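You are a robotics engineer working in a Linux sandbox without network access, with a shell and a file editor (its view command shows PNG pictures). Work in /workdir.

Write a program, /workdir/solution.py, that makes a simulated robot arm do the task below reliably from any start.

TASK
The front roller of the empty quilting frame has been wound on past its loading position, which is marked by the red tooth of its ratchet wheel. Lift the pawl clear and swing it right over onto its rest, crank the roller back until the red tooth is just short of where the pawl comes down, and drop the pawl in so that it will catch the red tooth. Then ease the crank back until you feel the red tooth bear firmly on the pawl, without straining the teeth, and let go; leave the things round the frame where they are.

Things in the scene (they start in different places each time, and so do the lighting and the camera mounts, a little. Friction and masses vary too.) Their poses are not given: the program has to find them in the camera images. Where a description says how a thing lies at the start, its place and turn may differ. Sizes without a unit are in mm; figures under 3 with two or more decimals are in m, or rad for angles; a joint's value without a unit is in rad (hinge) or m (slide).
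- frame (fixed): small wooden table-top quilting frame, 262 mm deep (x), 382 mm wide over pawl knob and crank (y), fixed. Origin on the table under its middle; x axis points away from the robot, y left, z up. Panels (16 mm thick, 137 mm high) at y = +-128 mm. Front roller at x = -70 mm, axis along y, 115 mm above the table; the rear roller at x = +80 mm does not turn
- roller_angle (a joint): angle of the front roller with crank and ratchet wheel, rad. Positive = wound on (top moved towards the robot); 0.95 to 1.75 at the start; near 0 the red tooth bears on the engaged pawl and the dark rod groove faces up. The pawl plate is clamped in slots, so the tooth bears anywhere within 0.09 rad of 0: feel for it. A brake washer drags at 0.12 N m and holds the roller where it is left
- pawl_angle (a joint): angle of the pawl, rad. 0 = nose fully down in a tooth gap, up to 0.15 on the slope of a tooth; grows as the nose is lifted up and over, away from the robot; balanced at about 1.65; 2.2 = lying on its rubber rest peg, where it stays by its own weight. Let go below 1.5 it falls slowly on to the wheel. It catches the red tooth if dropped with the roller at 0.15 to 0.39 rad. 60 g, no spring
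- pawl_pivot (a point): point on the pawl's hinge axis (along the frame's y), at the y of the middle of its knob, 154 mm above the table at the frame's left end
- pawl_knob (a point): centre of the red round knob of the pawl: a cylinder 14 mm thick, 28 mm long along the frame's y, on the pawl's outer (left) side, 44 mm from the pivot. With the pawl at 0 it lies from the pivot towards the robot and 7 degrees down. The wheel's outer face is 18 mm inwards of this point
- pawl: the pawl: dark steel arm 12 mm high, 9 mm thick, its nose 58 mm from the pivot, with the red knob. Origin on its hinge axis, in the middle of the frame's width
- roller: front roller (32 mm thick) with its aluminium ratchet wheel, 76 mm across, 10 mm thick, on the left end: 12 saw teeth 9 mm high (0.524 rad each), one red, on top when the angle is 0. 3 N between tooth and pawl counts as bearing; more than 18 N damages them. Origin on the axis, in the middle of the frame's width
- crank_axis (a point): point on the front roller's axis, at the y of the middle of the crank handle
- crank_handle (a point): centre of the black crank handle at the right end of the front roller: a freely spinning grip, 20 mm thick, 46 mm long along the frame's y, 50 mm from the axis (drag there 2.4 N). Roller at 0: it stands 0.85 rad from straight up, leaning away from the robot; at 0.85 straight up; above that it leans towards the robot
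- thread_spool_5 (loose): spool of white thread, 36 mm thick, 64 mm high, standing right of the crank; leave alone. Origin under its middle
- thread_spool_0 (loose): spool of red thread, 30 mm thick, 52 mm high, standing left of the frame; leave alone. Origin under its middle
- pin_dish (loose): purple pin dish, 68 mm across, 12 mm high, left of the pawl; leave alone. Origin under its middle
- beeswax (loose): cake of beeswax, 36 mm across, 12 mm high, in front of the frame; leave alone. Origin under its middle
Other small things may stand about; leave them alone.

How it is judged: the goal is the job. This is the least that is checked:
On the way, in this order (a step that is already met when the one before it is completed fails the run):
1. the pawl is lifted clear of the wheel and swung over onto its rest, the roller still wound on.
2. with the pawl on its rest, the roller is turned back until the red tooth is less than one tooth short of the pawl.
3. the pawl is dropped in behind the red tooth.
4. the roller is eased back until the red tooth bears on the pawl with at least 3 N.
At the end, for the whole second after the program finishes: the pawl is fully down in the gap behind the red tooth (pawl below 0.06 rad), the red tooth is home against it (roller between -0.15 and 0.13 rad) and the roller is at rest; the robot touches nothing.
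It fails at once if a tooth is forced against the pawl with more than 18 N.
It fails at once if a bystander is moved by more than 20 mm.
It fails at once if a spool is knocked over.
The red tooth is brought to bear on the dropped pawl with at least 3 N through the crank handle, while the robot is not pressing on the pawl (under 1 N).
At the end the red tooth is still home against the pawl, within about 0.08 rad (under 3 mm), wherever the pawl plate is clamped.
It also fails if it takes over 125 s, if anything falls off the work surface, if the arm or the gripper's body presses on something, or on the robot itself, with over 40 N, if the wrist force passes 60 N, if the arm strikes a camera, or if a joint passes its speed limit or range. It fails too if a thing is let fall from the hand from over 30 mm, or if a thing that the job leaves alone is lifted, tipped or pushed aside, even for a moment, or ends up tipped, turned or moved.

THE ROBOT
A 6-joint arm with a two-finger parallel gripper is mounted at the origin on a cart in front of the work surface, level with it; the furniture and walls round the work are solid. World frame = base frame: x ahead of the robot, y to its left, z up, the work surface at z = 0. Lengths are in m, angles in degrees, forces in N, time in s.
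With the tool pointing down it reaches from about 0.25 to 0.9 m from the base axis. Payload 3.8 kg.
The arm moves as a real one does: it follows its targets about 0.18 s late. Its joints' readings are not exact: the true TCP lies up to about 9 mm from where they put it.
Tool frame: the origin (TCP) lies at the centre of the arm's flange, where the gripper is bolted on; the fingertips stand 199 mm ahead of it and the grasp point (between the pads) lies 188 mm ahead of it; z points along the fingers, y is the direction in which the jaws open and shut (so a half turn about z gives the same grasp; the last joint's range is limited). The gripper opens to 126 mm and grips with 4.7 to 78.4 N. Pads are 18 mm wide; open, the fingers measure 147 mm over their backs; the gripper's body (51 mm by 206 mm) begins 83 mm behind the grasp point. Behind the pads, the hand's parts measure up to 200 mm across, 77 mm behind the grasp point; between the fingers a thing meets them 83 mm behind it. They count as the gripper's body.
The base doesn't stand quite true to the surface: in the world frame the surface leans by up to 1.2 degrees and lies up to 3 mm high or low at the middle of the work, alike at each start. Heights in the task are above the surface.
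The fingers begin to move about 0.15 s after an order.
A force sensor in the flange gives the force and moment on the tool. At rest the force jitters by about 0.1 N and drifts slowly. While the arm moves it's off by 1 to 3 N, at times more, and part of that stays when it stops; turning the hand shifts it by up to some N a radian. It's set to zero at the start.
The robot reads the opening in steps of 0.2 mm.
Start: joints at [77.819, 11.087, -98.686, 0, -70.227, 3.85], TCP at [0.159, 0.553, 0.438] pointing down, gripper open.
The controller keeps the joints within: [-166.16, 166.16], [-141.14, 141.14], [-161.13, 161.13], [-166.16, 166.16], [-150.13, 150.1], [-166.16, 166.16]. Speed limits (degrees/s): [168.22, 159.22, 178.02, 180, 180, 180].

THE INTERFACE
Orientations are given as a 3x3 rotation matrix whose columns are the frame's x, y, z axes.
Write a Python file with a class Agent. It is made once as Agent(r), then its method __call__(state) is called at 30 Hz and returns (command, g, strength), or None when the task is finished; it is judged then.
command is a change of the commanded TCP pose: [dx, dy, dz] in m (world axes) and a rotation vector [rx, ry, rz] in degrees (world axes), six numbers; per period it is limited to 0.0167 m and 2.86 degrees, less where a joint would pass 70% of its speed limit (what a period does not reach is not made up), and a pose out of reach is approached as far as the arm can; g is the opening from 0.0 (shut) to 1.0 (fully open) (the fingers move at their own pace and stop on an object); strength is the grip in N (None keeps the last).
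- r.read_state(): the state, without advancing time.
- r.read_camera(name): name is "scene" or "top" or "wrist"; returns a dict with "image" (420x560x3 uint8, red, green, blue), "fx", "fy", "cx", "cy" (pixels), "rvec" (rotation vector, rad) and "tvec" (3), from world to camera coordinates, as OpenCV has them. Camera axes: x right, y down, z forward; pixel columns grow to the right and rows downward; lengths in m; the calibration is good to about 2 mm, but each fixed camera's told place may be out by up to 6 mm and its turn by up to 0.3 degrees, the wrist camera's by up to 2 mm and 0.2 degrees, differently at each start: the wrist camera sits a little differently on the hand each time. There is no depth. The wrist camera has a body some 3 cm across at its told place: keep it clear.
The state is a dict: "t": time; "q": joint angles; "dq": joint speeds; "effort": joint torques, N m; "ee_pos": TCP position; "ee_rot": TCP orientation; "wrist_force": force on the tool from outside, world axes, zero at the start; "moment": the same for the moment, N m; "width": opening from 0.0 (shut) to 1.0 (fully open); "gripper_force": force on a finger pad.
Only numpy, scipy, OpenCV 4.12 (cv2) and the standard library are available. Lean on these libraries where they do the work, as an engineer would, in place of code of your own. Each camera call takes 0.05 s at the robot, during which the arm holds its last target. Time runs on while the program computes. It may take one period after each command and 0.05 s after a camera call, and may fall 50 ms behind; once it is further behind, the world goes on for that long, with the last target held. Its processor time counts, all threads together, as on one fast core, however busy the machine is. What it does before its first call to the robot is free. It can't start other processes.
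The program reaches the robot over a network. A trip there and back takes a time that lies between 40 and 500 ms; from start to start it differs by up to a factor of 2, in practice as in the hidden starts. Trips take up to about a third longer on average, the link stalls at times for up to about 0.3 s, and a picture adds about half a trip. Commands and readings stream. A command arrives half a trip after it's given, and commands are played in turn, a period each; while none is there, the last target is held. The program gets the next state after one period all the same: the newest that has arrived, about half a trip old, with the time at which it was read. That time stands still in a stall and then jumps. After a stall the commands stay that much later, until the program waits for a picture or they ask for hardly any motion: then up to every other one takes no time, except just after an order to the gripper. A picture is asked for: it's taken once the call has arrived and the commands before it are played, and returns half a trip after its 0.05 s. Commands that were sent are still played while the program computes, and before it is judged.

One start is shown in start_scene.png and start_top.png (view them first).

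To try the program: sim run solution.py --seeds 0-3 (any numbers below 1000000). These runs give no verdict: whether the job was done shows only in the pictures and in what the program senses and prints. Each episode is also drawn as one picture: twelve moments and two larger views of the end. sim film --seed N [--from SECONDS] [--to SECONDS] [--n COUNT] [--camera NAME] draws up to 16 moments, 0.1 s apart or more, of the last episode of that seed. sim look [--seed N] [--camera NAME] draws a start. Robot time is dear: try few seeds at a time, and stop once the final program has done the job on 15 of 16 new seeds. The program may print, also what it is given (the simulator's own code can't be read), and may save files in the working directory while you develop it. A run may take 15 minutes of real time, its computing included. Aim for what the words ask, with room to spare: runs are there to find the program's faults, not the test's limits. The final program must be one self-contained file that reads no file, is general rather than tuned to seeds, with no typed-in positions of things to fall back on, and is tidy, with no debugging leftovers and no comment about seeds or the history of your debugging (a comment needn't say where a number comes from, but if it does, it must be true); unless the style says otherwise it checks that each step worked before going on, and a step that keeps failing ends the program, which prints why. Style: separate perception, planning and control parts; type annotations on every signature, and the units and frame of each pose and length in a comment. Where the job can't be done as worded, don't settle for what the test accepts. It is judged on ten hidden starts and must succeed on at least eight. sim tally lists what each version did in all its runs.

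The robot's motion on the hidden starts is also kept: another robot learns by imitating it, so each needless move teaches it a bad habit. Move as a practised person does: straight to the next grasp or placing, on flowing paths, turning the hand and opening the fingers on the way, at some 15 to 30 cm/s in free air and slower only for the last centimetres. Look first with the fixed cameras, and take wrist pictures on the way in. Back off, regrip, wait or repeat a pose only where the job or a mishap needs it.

View /workdir/start_scene.png

View /workdir/start_top.png

```bash
cd /workdir; ls -la; sim --help; sim run --help; sim look --help; sim film --help; nproc; python3 -V
```

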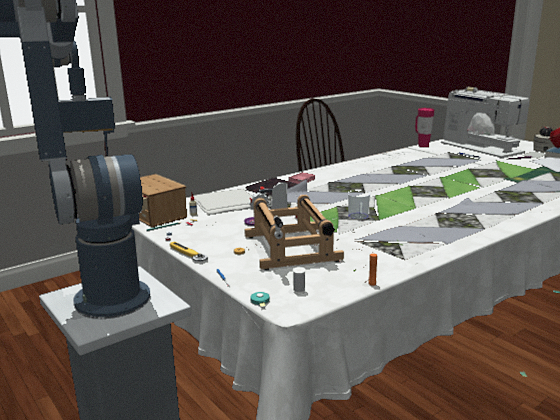

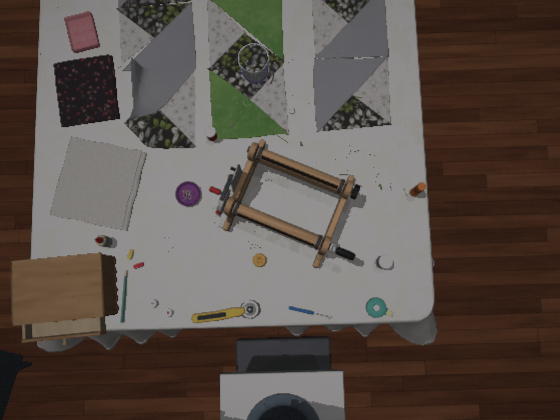

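```text
total 724
drwxr-xr-x  3 agent agent   4096 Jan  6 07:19 .
drwxr-xr-x 23 root  root    4096 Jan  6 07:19 ..
drwxr-xr-x  2 agent agent   4096 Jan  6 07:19 pics
-rw-r--r--  1 agent agent 438827 Jan  1  1970 start_scene.png
-rw-r--r--  1 agent agent 283145 Jan  1  1970 start_top.png
usage: sim [-h] {run,look,film,tally} ...

positional arguments:
  {run,look,film,tally}

options:
  -h, --help            show this help message and exit
usage: sim run [-h] [--seeds SEEDS] [--film] program

positional arguments:
  program

options:
  -h, --help     show this help message and exit
  --seeds SEEDS
  --film
usage: sim look [-h] [--seed SEED] [--camera CAMERA]

options:
  -h, --help       show this help message and exit
  --seed SEED
  --camera CAMERA
usage: sim film [-h] [--seed SEED] [--from START] [--to STOP] [--n N]
                [--camera CAMERA]

options:
  -h, --help       show this help message and exit
  --seed SEED
  --from START
  --to STOP
  --n N
  --camera CAMERA
4
Python 3.13.15
```

```bash
cd /workdir; for s in 0 1 2 3; do sim look --seed $s --camera top; done; sim look --seed 0 --camera wrist; ls pics; python3 -c "
import cv2
a=cv2.imread('start_top.png')[120:290,170:400];b=cv2.imread('start_scene.png')[160:300,200:390]
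cv2.imwrite('pics/z.png',cv2.resize(a,None,fx=5,fy=5,interpolation=cv2.INTER_CUBIC))
cv2.imwrite('pics/z2.png',cv2.resize(b,None,fx=6,fy=6,interpolation=cv2.INTER_CUBIC))"
```

View /workdir/pics/z.png

View /workdir/pics/z2.png

```text
picture: /workdir/pics/look_1.png
picture: /workdir/pics/look_2.png
picture: /workdir/pics/look_3.png
picture: /workdir/pics/look_4.png
picture: /workdir/pics/look_5.png
look_1.png
look_2.png
look_3.png
look_4.png
look_5.png
```

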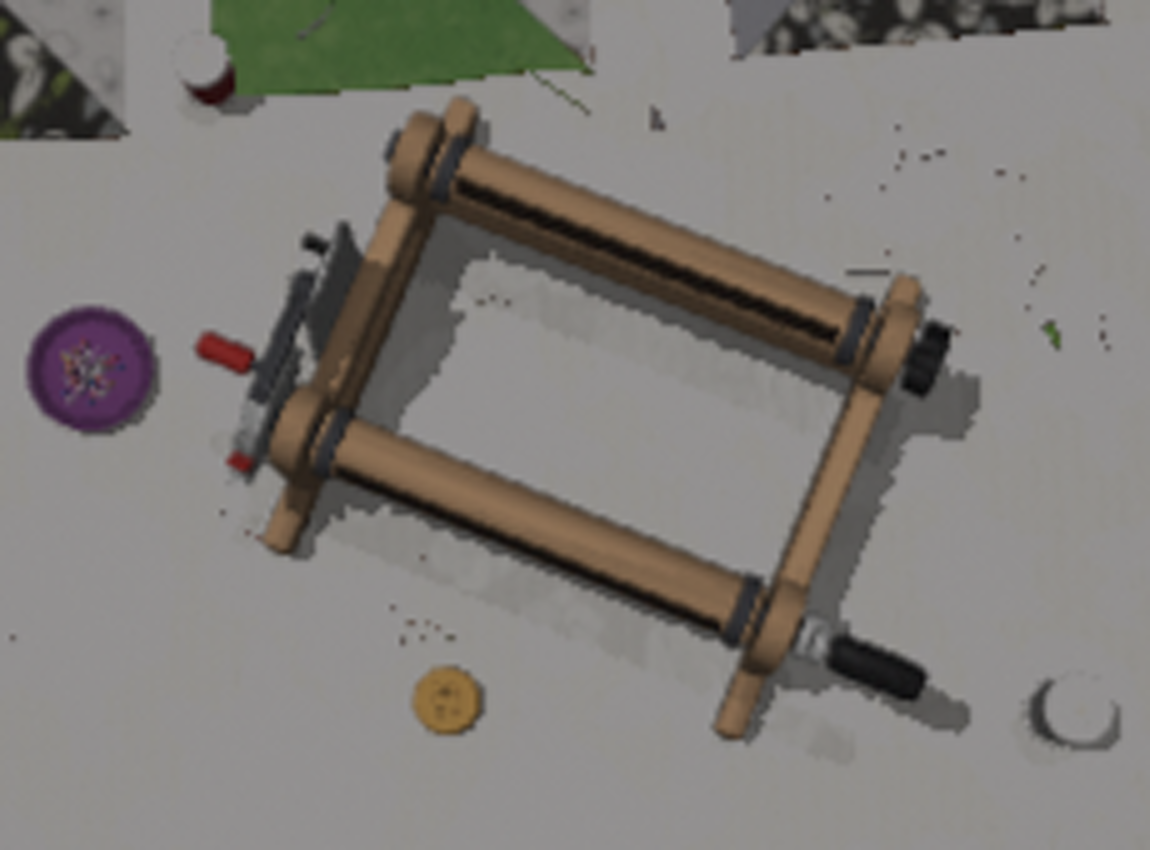

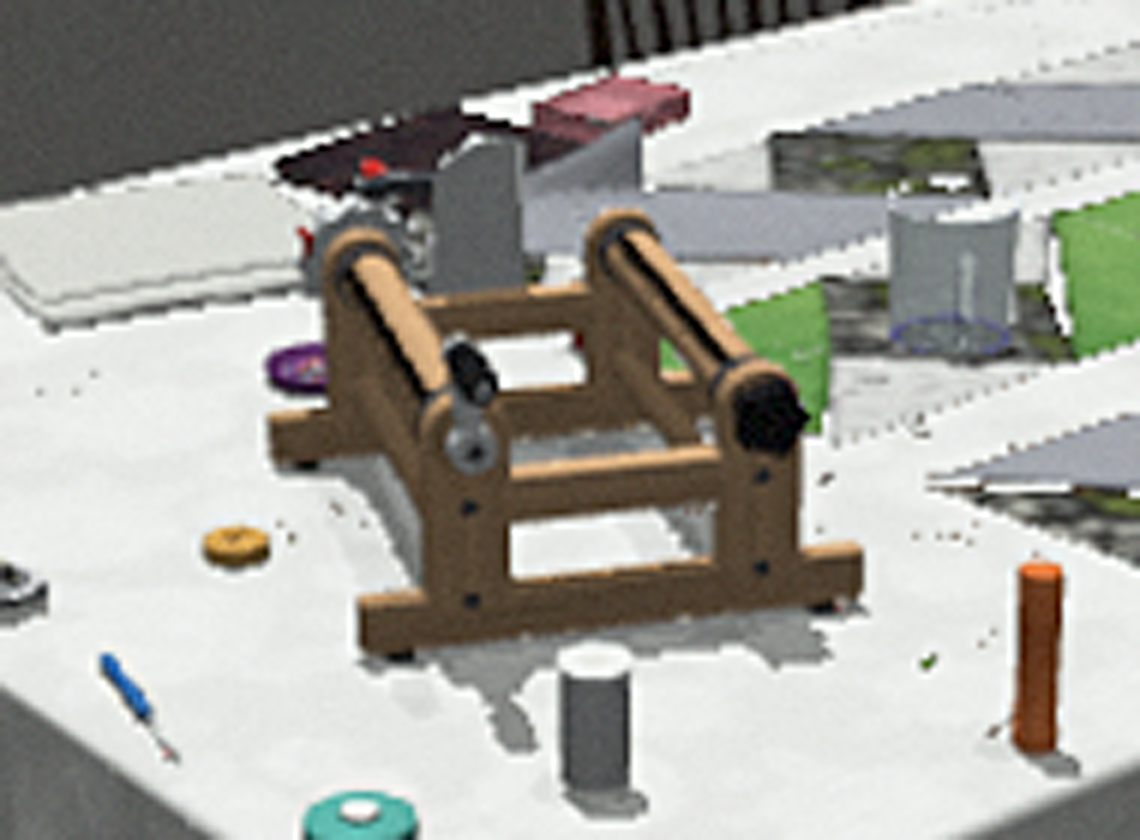

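```bash
cd /workdir; python3 -c "
import cv2,numpy as np
a=[cv2.imread(f'pics/look_{i}.png') for i in range(1,6)]
print([x.shape for x in a])
cv2.imwrite('pics/z.png',np.vstack([np.hstack(a[:2]),np.hstack(a[2:4])]))"
```

View /workdir/pics/z.png

View /workdir/pics/look_5.png

```text
[(420, 560, 3), (420, 560, 3), (420, 560, 3), (420, 560, 3), (420, 560, 3)]
```

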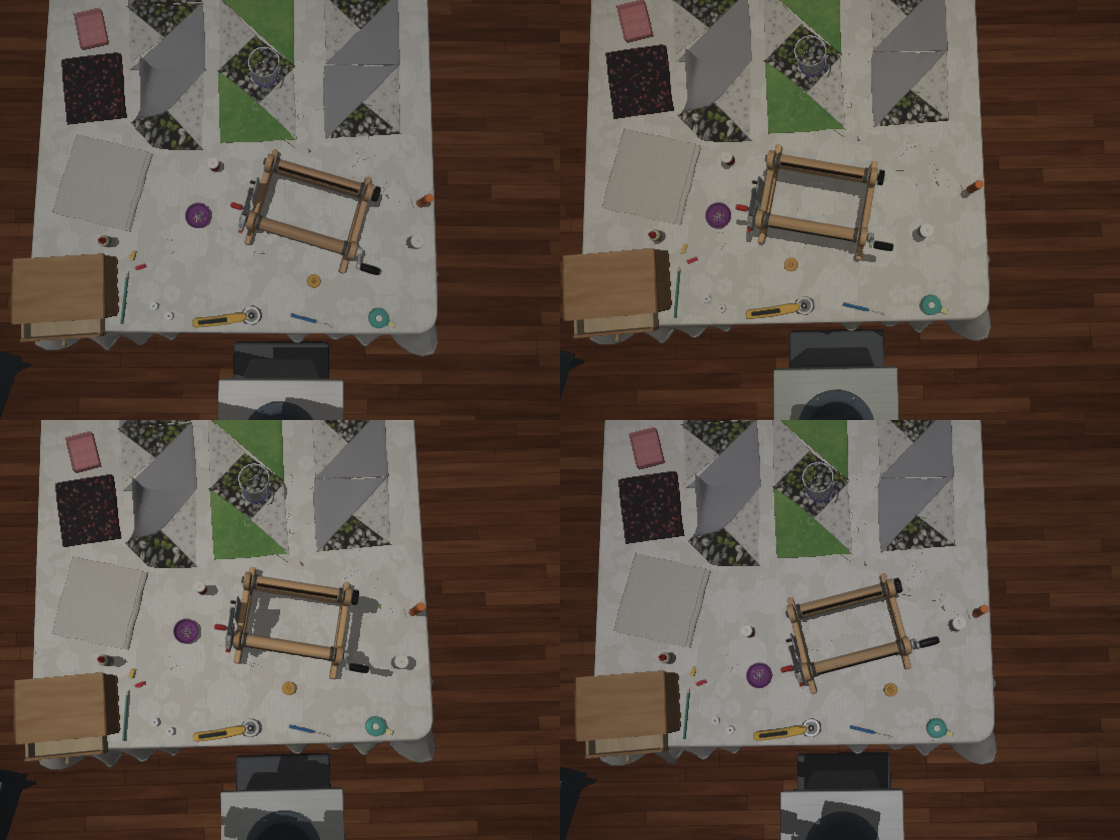

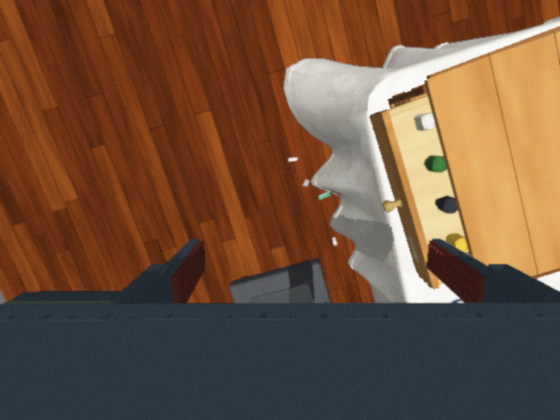

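```bash
cd /workdir; mkdir -p data; cat > probe0.py <<'E'
import numpy as np, pickle, time, glob
class Agent:
    def __init__(s,r): s.r=r
    def __call__(s,st):
        d={'st':st}
        for n in ('top','scene','wrist'):
            d[n]=s.r.read_camera(n); print(n,s.r.read_state()['t'])
        k=len(glob.glob('/workdir/data/s*.pkl'))
        pickle.dump(d,open(f'/workdir/data/s{k}_{np.random.default_rng().integers(1000)}.pkl','wb'))
        np.set_printoptions(precision=4,suppress=True)
        if k==0: print(st)
        from scipy.spatial.transform import Rotation as Ro
        for n in ('top','scene','wrist'):
            c=d[n];R=Ro.from_rotvec(np.ravel(c['rvec'])).as_matrix();p=-R.T@np.ravel(c['tvec'])
            print(n,c['fx'],c['fy'],c['cx'],c['cy'],p,R[2])
        Re=np.array(st['ee_rot']);print(Re.T@(p-st['ee_pos']),Re.T@R.T)
        return None
E
time sim run probe0.py --seeds 0-1; ls data
```

```text
seed 0: ran (2.43 s)
  peaks (forces smoothed over 0.04 s; joint_speed as a share of its limit): {'wrist_N': 0.03, 'joint_speed': 0.0}
  printed:
    top 0.2667
    scene 0.6417
    wrist 1.025
    {'t': 0.0, 'q': array([ 77.8187,  11.127 , -98.7685,   0.0042, -70.228 ,   3.8501]), 'dq': array([ 0.106 , -0.0593, -0.203 , -0.0865, -0.1686, -0.0027]), 'effort': array([  0.3026, -50.0718,  23.6812,  -0.8627,   0.0608,   0.0044]), 'ee_pos': array([0.1587, 0.5523, 0.4366]), 'ee_rot': array([[ 0.2762,  0.9611, -0.0005],
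           [ 0.9611, -0.2762, -0.0021],
           [-0.0022,  0.0001, -1.    ]]), 'wrist_force': array([0., 0., 0.]), 'moment': array([-0.    , -0.0005,  0.0003]), 'gripper_force': 0.0, 'width': 1.000396322130628}
    top 536.4875793652421 536.4875793652421 282.70069883328733 206.71915892015912 [0.3932 0.0196 1.4164] [ 0.1445 -0.0156 -0.9894]
    scene 574.7577918072006 574.7577918072006 279.8331730857144 219.17316213075196 [-0.4615 -1.372   0.723 ] [ 0.5704  0.7486 -0.3381]
    wrist 330.66643515628016 330.66643515628016 278.6783398616452 208.35247846242825 [0.1571 0.6217 0.4174] [-0.062  -0.2177 -0.9741]
    [ 0.0663 -0.0207  0.0191] [[-0.0003 -0.9745 -0.2242]
     [ 1.     -0.0004  0.0005]
     [-0.0006 -0.2242  0.9745]]
seed 1: ran (2.43 s)
  peaks (forces smoothed over 0.04 s; joint_speed as a share of its limit): {'wrist_N': 0.03, 'joint_speed': 0.0}
  printed:
    top 0.2667
    scene 0.65
    wrist 1.025
    top 536.4875793652421 536.4875793652421 282.70069883328733 206.71915892015912 [0.393  0.0089 1.4121] [ 0.1202 -0.0206 -0.9925]
    scene 574.7577918072006 574.7577918072006 279.8331730857144 219.17316213075196 [-0.4453 -1.3536  0.7256] [ 0.5739  0.7455 -0.3389]
    wrist 330.66643515628016 330.66643515628016 278.6783398616452 208.35247846242825 [0.1571 0.6217 0.4174] [-0.062  -0.2177 -0.9741]
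    [ 0.0663 -0.0207  0.0191] [[-0.0003 -0.9745 -0.2242]
     [ 1.     -0.0004  0.0005]
     [-0.0006 -0.2242  0.9745]]
2 run
s0_422.pkl
s1_764.pkl

real	0m2.946s
user	0m0.028s
sys	0m0.000s
```

```bash
cd /workdir; cat > probe1.py <<'E'
import numpy as np, pickle, cv2
from scipy.spatial.transform import Rotation as Ro
def coarse(c):
    R=Ro.from_rotvec(np.ravel(c['rvec'])).as_matrix();t=np.ravel(c['tvec'])
    K=np.array([[c['fx'],0,c['cx']],[0,c['fy'],c['cy']],[0,0,1]])
    s=.003;x0,y0=.15,-.5
    H=K@np.c_[R[:,0]*s,R[:,1]*s,R@[x0,y0,.12]+t]
    im=cv2.warpPerspective(c['image'],H,(260,333),flags=cv2.INTER_LINEAR|cv2.WARP_INVERSE_MAP)
    hsv=cv2.cvtColor(im,cv2.COLOR_RGB2HSV)
    m=((hsv[...,0]>8)&(hsv[...,0]<22)&(hsv[...,1]>70)&(hsv[...,1]<170)).astype(np.float32)
    g=(np.arange(121)-60)*s;X,Y=np.meshgrid(g,g);best=(-1e9,)
    for a in np.radians(np.arange(-40,41,1.)):
        u=np.cos(a)*X+np.sin(a)*Y;v=-np.sin(a)*X+np.cos(a)*Y
        T=((abs(v)<.136)&((abs(u+.07)<.016)|(abs(u-.08)<.016)))|((abs(abs(v)-.128)<.008)&(abs(u-.005)<.097))
        r=cv2.matchTemplate(m,T.astype(np.float32),cv2.TM_CCOEFF_NORMED);_,mx,_,l=cv2.minMaxLoc(r)
        if mx>best[0]:best=(mx,x0+(l[0]+60)*s,y0+(l[1]+60)*s,a)
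    return best
class Agent:
    def __init__(s,r): s.r=r;s.g=None;s.log=[];s.pics=[]
    def __call__(s,st):
        s.st=st
        if s.g is None: s.p=np.array(st['ee_pos']);s.R=np.array(st['ee_rot']);s.g=s.run()
        s.log.append((dict(st),s.p.copy()))
        return next(s.g,None)
    def go(s,p,R,T,w=.4):
        n=int(T*30);p0=s.p.copy();rv=Ro.from_matrix(R@s.R.T).as_rotvec(degrees=True);l=0
        for i in range(1,n+1):
            u=i/n;u=u**3*(10-15*u+6*u*u);d=u-l;l=u;s.p=p0+(p-p0)*u
            yield np.r_[(p-p0)*d,rv*d],w,None
        s.R=R
        for i in range(10): yield np.zeros(6),w,None
    def run(s):
        for n in('top','scene'): s.pics.append(s.r.read_camera(n))
        b=coarse(s.pics[0]);print(b)
        F=Ro.from_euler('z',b[3]).as_matrix();o=np.array([b[1],b[2],0])
        R=F@np.array([[0,1,0],[1,0,0],[0,0,-1.]])
        for p,T,tilt in [((-.05,.26,.30),2.5,0),((-.055,.175,.24),1.,0),((-.055,.175,.19),.8,0),((-.04,.20,.22),1.2,40),((0.02,.1,.26),1.3,0),((-.06,-.1,.26),1.3,0),((-.07,-.18,.24),1.,0),((-.07,-.18,.205),.7,0),((-.06,-.2,.23),1.3,-35)]:
            Rt=Ro.from_rotvec(F[:,0]*np.radians(-tilt)).as_matrix()@R
            yield from s.go(o+F@p-Rt[:,2]*.188,Rt,T)
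            s.pics.append(s.r.read_camera('wrist'))
        pickle.dump((s.pics,s.log,b),open('/workdir/data/p1.pkl','wb'))
E
sim run probe1.py --seeds 0; python3 -c "
import pickle,cv2,numpy as np
p,l,b=pickle.load(open('data/p1.pkl','rb'))
a=[x['image'][:310,:,::-1] for x in p[2:]]
cv2.imwrite('pics/z.png',np.vstack([np.hstack(a[i:i+3]) for i in (0,3,6)]))"
```

View /workdir/pics/z.png

```text
seed 0: ran (19.65 s, 0.07 s of it while the program computed)
  peaks (forces smoothed over 0.04 s; joint_speed as a share of its limit): {'wrist_N': 1.09, 'joint_speed': 0.27}
  printed:
    (0.7841336131095886, 0.579, -0.065, np.float64(-0.29670597283903605))
seed 0 drawn, picture: /workdir/pics/film_3_0.png
1 run
```

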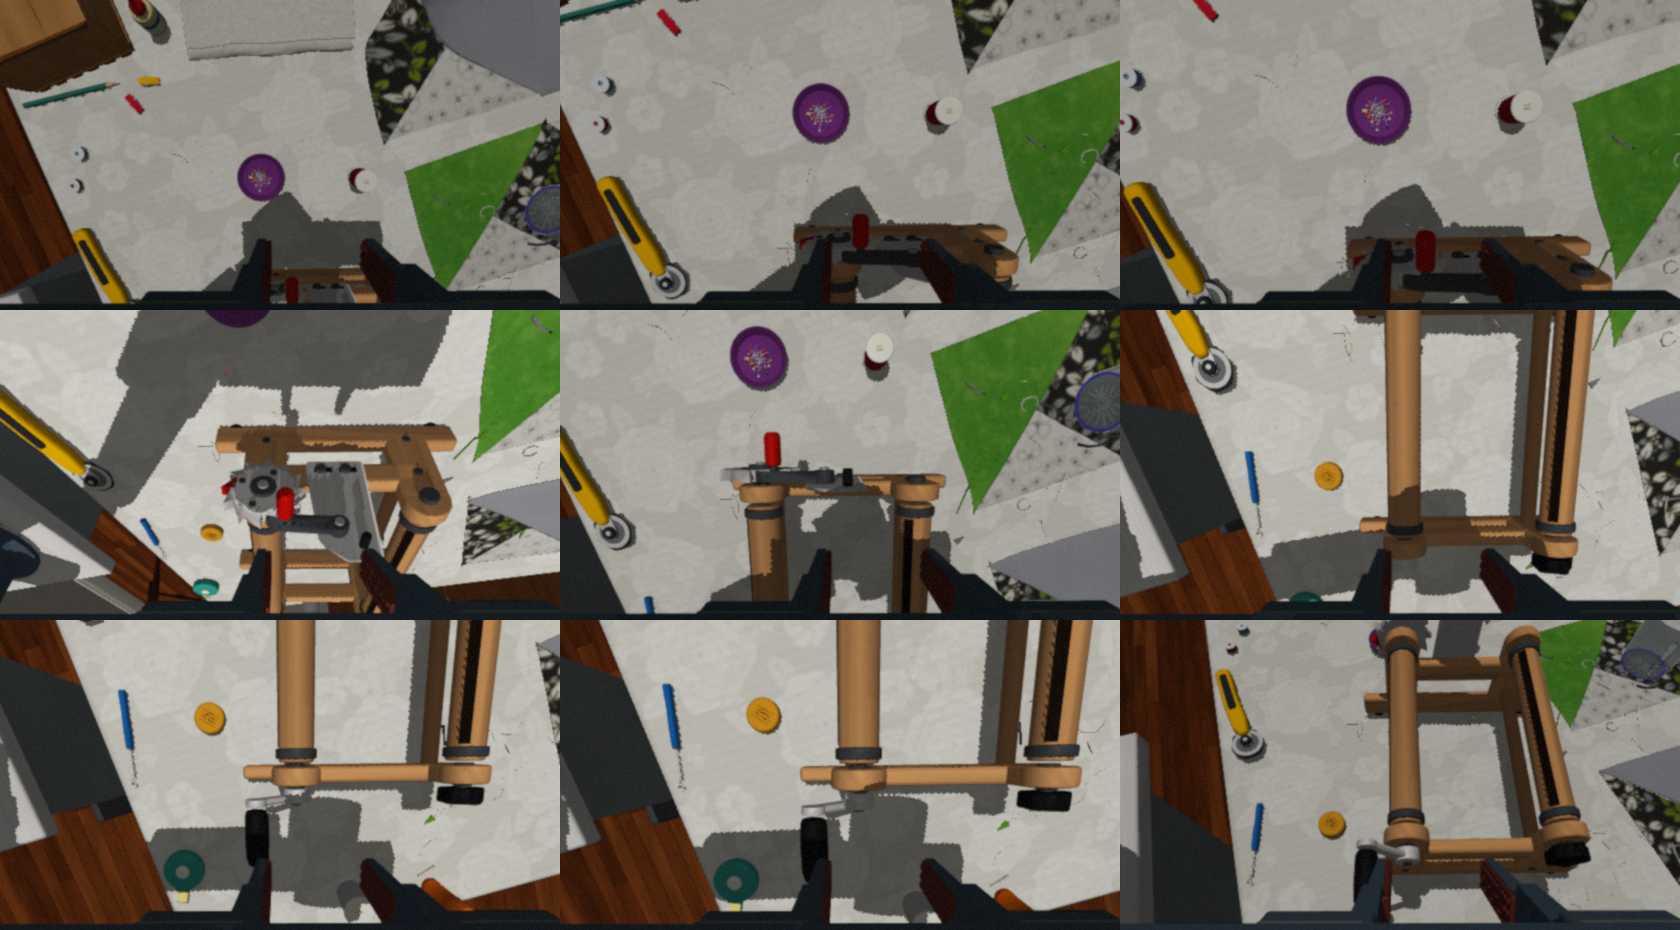

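```bash
cd /workdir; python3 -c "
import pickle,cv2,numpy as np
p,l,b=pickle.load(open('data/p1.pkl','rb'))
def z(i,x,y):
    a=p[i+2]['image'][y:y+150,x:x+220,::-1]
    a=(255*(a/255.)**.7).astype(np.uint8)
    return cv2.resize(a,None,fx=4,fy=4,interpolation=cv2.INTER_CUBIC)
cv2.imwrite('pics/z.png',np.vstack([np.hstack([z(3,200,110),z(4,140,90)]),np.hstack([z(2,210,160),z(7,200,130)]),np.hstack([z(8,200,160),z(6,200,120)])]))
np.set_printoptions(precision=4,suppress=True,linewidth=200)
for s,c in l[::9]: print(round(s['t'],2),(s['ee_pos']-c)*1000,s['wrist_force'],s['width'])
"
```

View /workdir/pics/z.png

```text
0.0 [0. 0. 0.] [0. 0. 0.] 1.000396322130628
1.02 [-6.4228  5.0692 -0.7366] [ 0.3811  0.096  -0.2612] 1.000396322130628
1.31 [-40.7529  32.3692  -3.3728] [-1.3728  0.5144 -0.1776] 0.6907894736842106
1.62 [-84.3224  67.388   -8.3535] [-0.648   1.3503  0.7149] 0.40115726062143314
1.92 [-121.1232   97.1494  -12.4416] [0.3453 0.5479 0.3633] 0.3994927076727965
2.22 [-132.5705  105.7631  -14.3202] [-1.6045 -0.3958  0.5659] 0.3994927076727965
2.52 [-114.2201   87.0538   -9.4464] [-1.5228 -0.2528  0.1163] 0.3994927076727965
2.83 [-74.253   55.0303  -4.8137] [-0.075   0.5085  0.1386] 0.3994927076727965
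3.12 [-29.4166  18.9511   0.3431] [ 0.2515 -0.213  -0.4886] 0.3994927076727965
3.42 [-3.5278  2.2829  0.993 ] [-0.1603 -0.1371 -0.1372] 0.3994927076727965
4.1 [1.0425 3.2796 3.2283] [-0.4559  0.1194 -0.2313] 0.3994927076727965
4.4 [13.276  34.5279 27.3544] [-0.8317  0.5929 -0.2228] 0.3994927076727965
4.7 [19.6863 50.7401 35.5916] [-0.2474 -0.1776  0.4453] 0.3994927076727965
5.0 [ 6.5299 17.0896 12.0957] [ 0.3504 -0.6068 -0.369 ] 0.3994927076727965
5.68 [0.1727 0.7221 1.2204] [0.2005 0.217  0.0645] 0.3994927076727965
5.97 [ 0.065   0.6948 18.4644] [0.0449 0.257  0.0273] 0.3994927076727965
6.27 [-0.2984 -0.0992 42.4987] [-0.6471 -0.3613  0.8278] 0.3994927076727965
6.58 [-0.333   0.0786 11.8453] [-0.5526 -0.0788 -0.4159] 0.3994927076727965
7.25 [-0.1199 -0.4767  1.5474] [-0.3199  0.1566 -0.4956] 0.3994927076727965
7.55 [-12.0251 -28.2036   3.7609] [0.0011 0.164  0.1586] 0.3994927076727965
7.86 [-31.0377 -73.9427   5.8965] [ 0.3963 -0.371   0.1738] 0.3994927076727965
8.16 [-26.6571 -64.6464   5.0672] [-1.0111 -0.9579 -2.4917] 0.3994927076727965
8.45 [ -6.7978 -17.8867  -1.3738] [-1.0144 -0.9312 -3.2489] 0.3994927076727965
9.15 [-0.0285  0.2372  1.6247] [-0.7056 -1.9623 -4.1508] 0.3994927076727965
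9.45 [  1.0692  32.3634 -10.8532] [-0.5272 -1.7559 -4.1296] 0.3994927076727965
9.75 [  3.7876 108.2982 -39.5964] [-0.8917 -1.1559 -4.0602] 0.3994927076727965
10.04 [  4.5829 127.2744 -45.8587] [-0.3052  0.8257 -3.3875] 0.3994927076727965
10.35 [  2.1466  57.5743 -18.9052] [-0.1693 -1.5561 -1.8253] 0.3994927076727965
10.64 [ 0.614   6.9067 -0.2818] [ 0.2435 -1.5934 -0.221 ] 0.3994927076727965
11.32 [5.8915 7.8621 0.9538] [-0.6003  0.143  -0.5822] 0.3994927076727965
11.61 [43.4529 54.148   1.0744] [-0.0489  0.5337  0.0164] 0.3994927076727965
11.93 [69.3676 86.5416  0.8656] [ 1.2085 -0.379   0.3045] 0.3994927076727965
12.22 [48.1836 60.3675  1.425 ] [-0.0861 -0.6259  0.5478] 0.3994927076727965
12.52 [ 9.1146 12.3605  1.6991] [-0.5736  0.6265 -0.6307] 0.3994927076727965
13.22 [0.5638 1.21   1.0282] [0.3156 0.1129 0.1023] 0.3994927076727965
13.5 [10.475  23.5947  7.7405] [-0.1174  0.3393 -0.1871] 0.3994927076727965
13.82 [21.225  47.2724 13.426 ] [-0.2669 -0.0025 -0.2406] 0.3994927076727965
14.11 [10.0009 22.9138  7.9752] [0.028  0.2808 0.4887] 0.3994927076727965
14.41 [0.0324 1.9057 4.5322] [ 0.1761 -0.2159  0.1657] 0.3994927076727965
15.09 [ 0.2612  0.7116 11.1591] [0.0263 0.3569 0.0345] 0.3994927076727965
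15.38 [ 0.1861  0.078  30.2561] [-0.241  -0.4904  0.3944] 0.3994927076727965
15.68 [-0.2272  0.4184  8.5006] [ 0.8218  0.2783 -0.5755] 0.3994927076727965
16.37 [0.4809 1.4006 1.4883] [-0.0419  0.2457  0.2988] 0.3994927076727965
16.68 [ 5.6706 26.6695  2.7642] [ 0.231   0.39   -0.0027] 0.3994927076727965
16.96 [14.1585 70.6142  2.659 ] [-0.3755 -0.0845 -0.0902] 0.3994927076727965
17.27 [14.0703 69.337   3.0782] [0.4805 0.226  1.3548] 0.3994927076727965
17.57 [ 4.952  26.933  -0.2278] [-0.6146  0.4037  1.641 ] 0.3994927076727965
17.88 [-0.2486  2.6351 -1.2985] [-0.0687 -0.4593  2.5576] 0.3994927076727965
```

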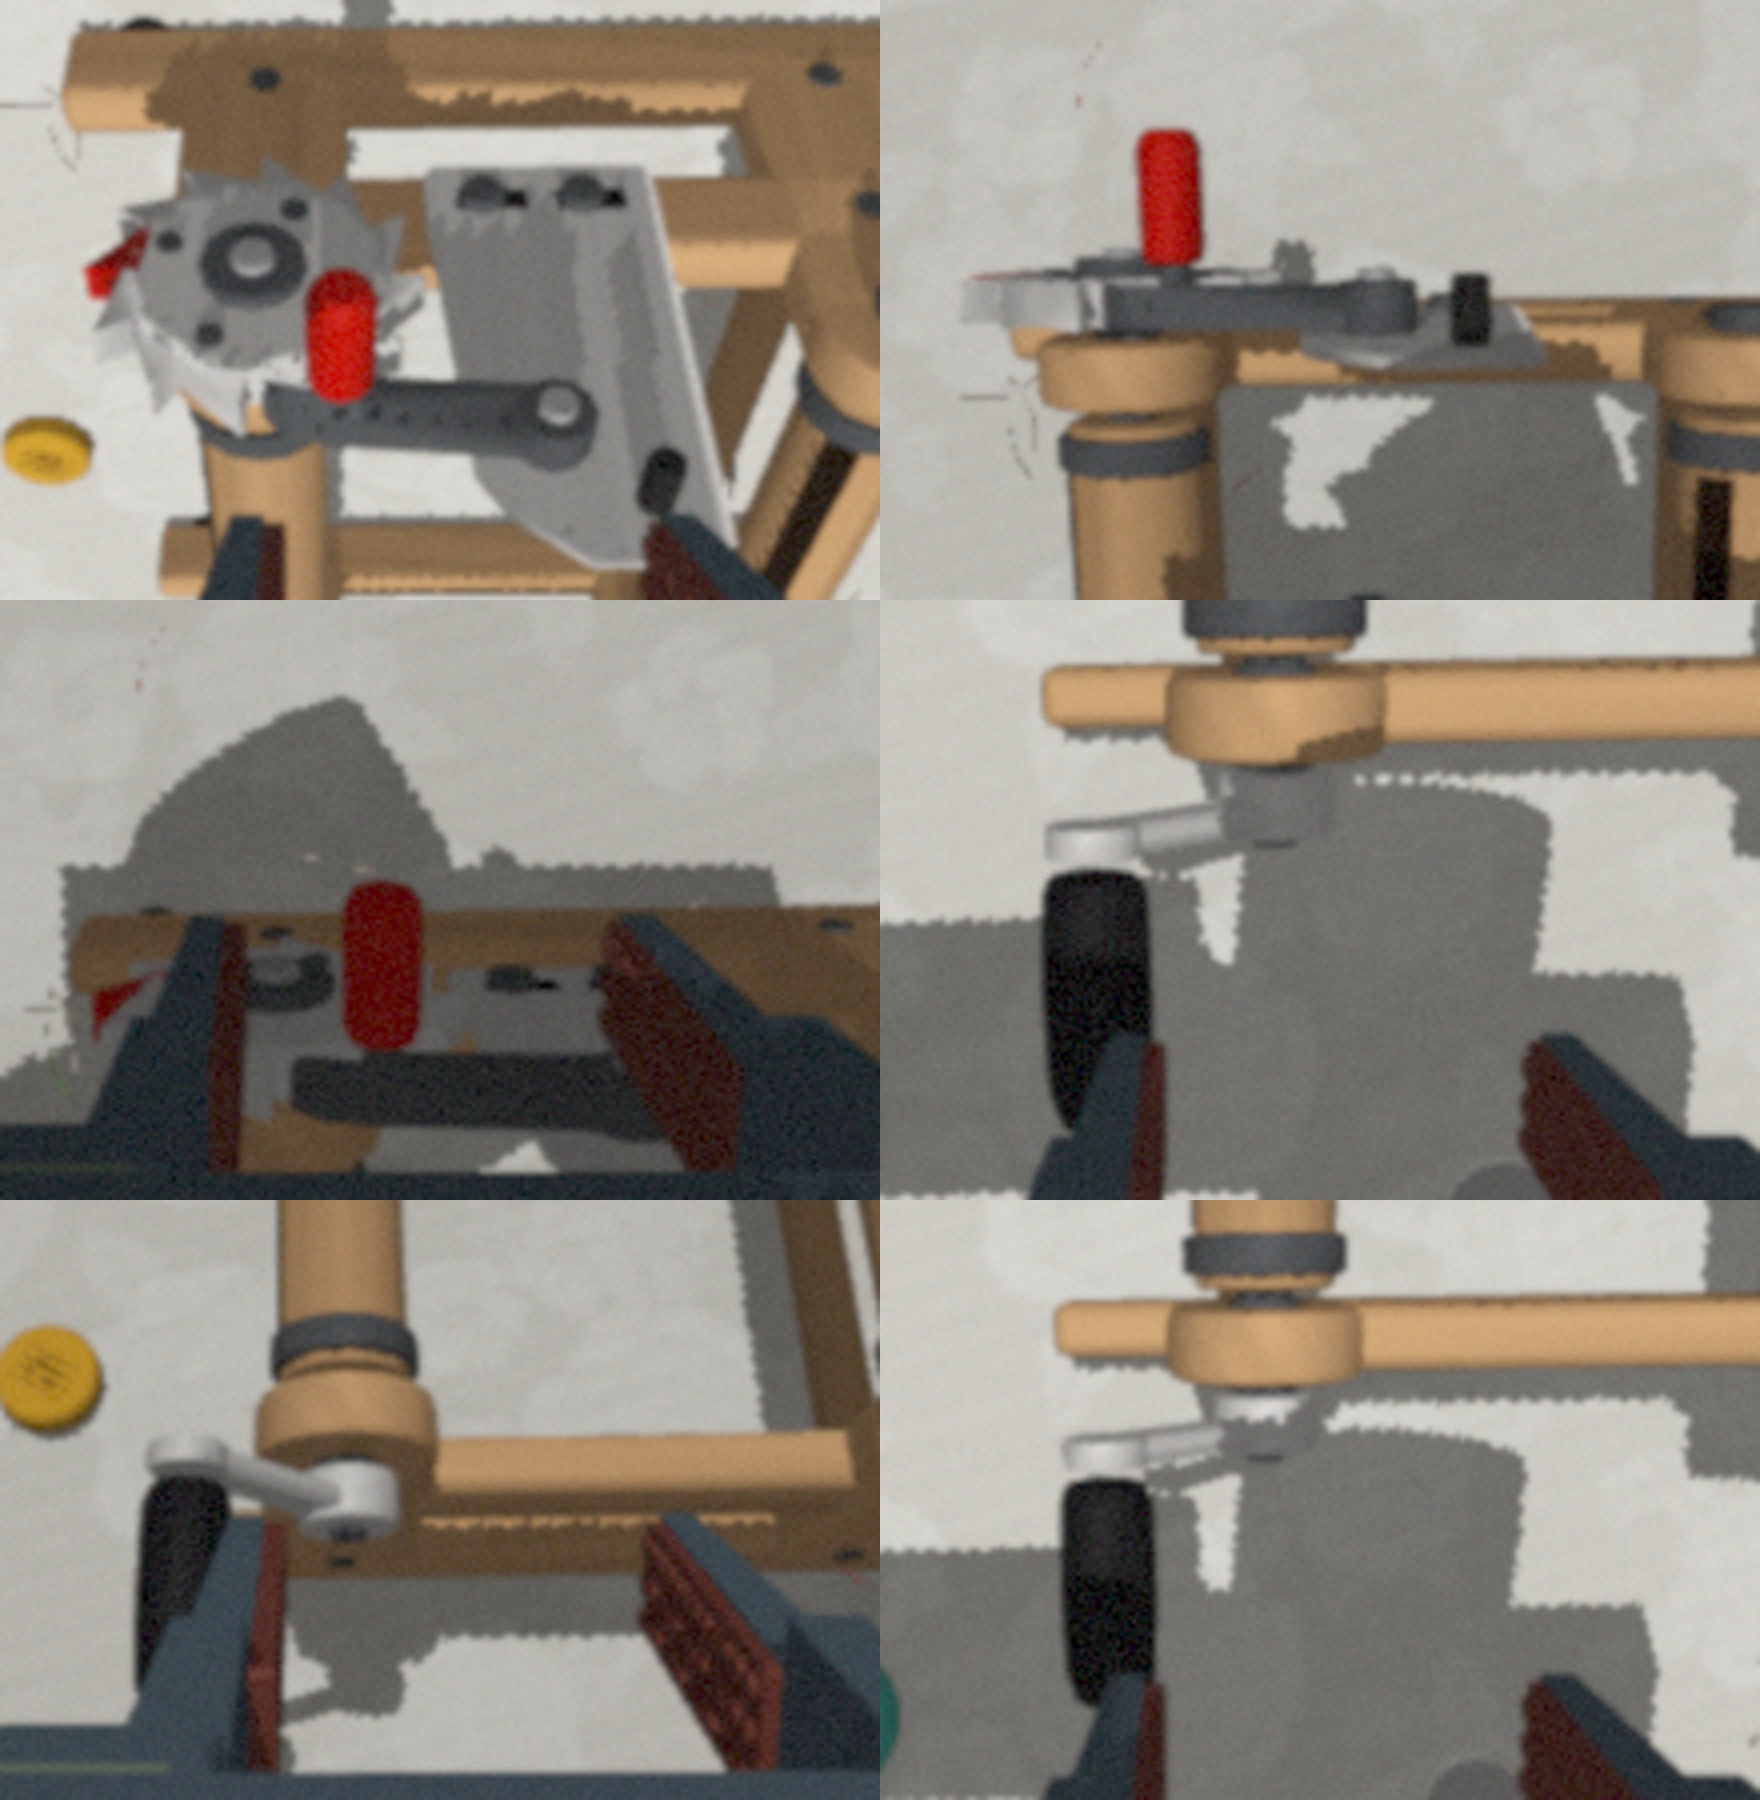

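```bash
cd /workdir; cat > cad.py <<'E'
import numpy as np, pickle, cv2
from scipy.spatial.transform import Rotation as Ro
from scipy.optimize import least_squares
from scipy.ndimage import map_coordinates
np.set_printoptions(precision=2,suppress=True,linewidth=200)
pics,log,b=pickle.load(open('data/p1.pkl','rb'));W=pics[2:]
def cam(c):
    R=Ro.from_rotvec(np.ravel(c['rvec'])).as_matrix();return R,np.ravel(c['tvec']),np.array([[c['fx'],0,c['cx']],[0,c['fy'],c['cy']],[0,0,1]])
F=Ro.from_euler('z',b[3]).as_matrix();o=np.array([b[1],b[2],0])
def tri(obs):
    def f(P):
        r=[]
        for i,u,v in obs:
            R,t,K=cam(W[i]);q=K@(R@(o+F@P)+t);r+=[q[0]/q[2]-u,q[1]/q[2]-v]
        return r
    s=least_squares(f,[0,0,.1]);return s.x*1000,s.fun
def Z(i,x0,y0,ox,oy,u,v): return (i,x0+(u-ox+.5)/4-.5,y0+(v-oy+.5)/4-.5)
A=lambda u,v:Z(3,200,110,0,0,u,v);B=lambda u,v:Z(4,140,90,880,0,u,v);C=lambda u,v:Z(2,210,160,0,600,u,v)
D=lambda u,v:Z(7,200,130,880,600,u,v);E=lambda u,v:Z(8,200,160,0,1200,u,v);G=lambda u,v:Z(6,200,120,880,1200,u,v)
print('knob',tri([A(341,336),B(1170,197),C(383,966)]))
print('pivot',tri([A(558,403),B(1376,272)]))
print('hub',tri([A(252,255),B(1123,252),C(272,968)]))
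print('peg',tri([A(661,482),B(1471,308)]))
print('foot end',tri([A(70,75),C(78,950)]))
print('crank bolt',tri([D(1275,843),E(347,1532),G(1265,1457)]))
print('crank boss',tri([D(1093,842),E(190,1455),G(1103,1455)]))
E
python3 cad.py
```

```text
knob (array([-56.81, 162.26, 144.18]), array([-1.  ,  0.21,  0.92, -0.19,  0.15, -0.  ]))
pivot (array([-13.22, 147.07, 148.96]), array([-0.94,  0.2 ,  0.99, -0.27]))
hub (array([-75.71, 148.91, 109.85]), array([-1.1 , -0.12,  0.46, -0.38,  0.63,  0.44]))
peg (array([  6.32, 141.07, 163.87]), array([-0.91,  0.17,  0.92, -0.28]))
foot end (array([-129.93,  118.92,   13.  ]), array([-0.27, -0.01,  0.27,  0.04]))
crank bolt (array([ -74.49, -157.43,  116.67]), array([ 0.29,  0.01, -0.7 ,  0.07,  0.36, -0.06]))
crank boss (array([-107.85, -151.37,  152.08]), array([ 0.27,  0.27, -1.45,  0.07,  1.09, -0.45]))
```

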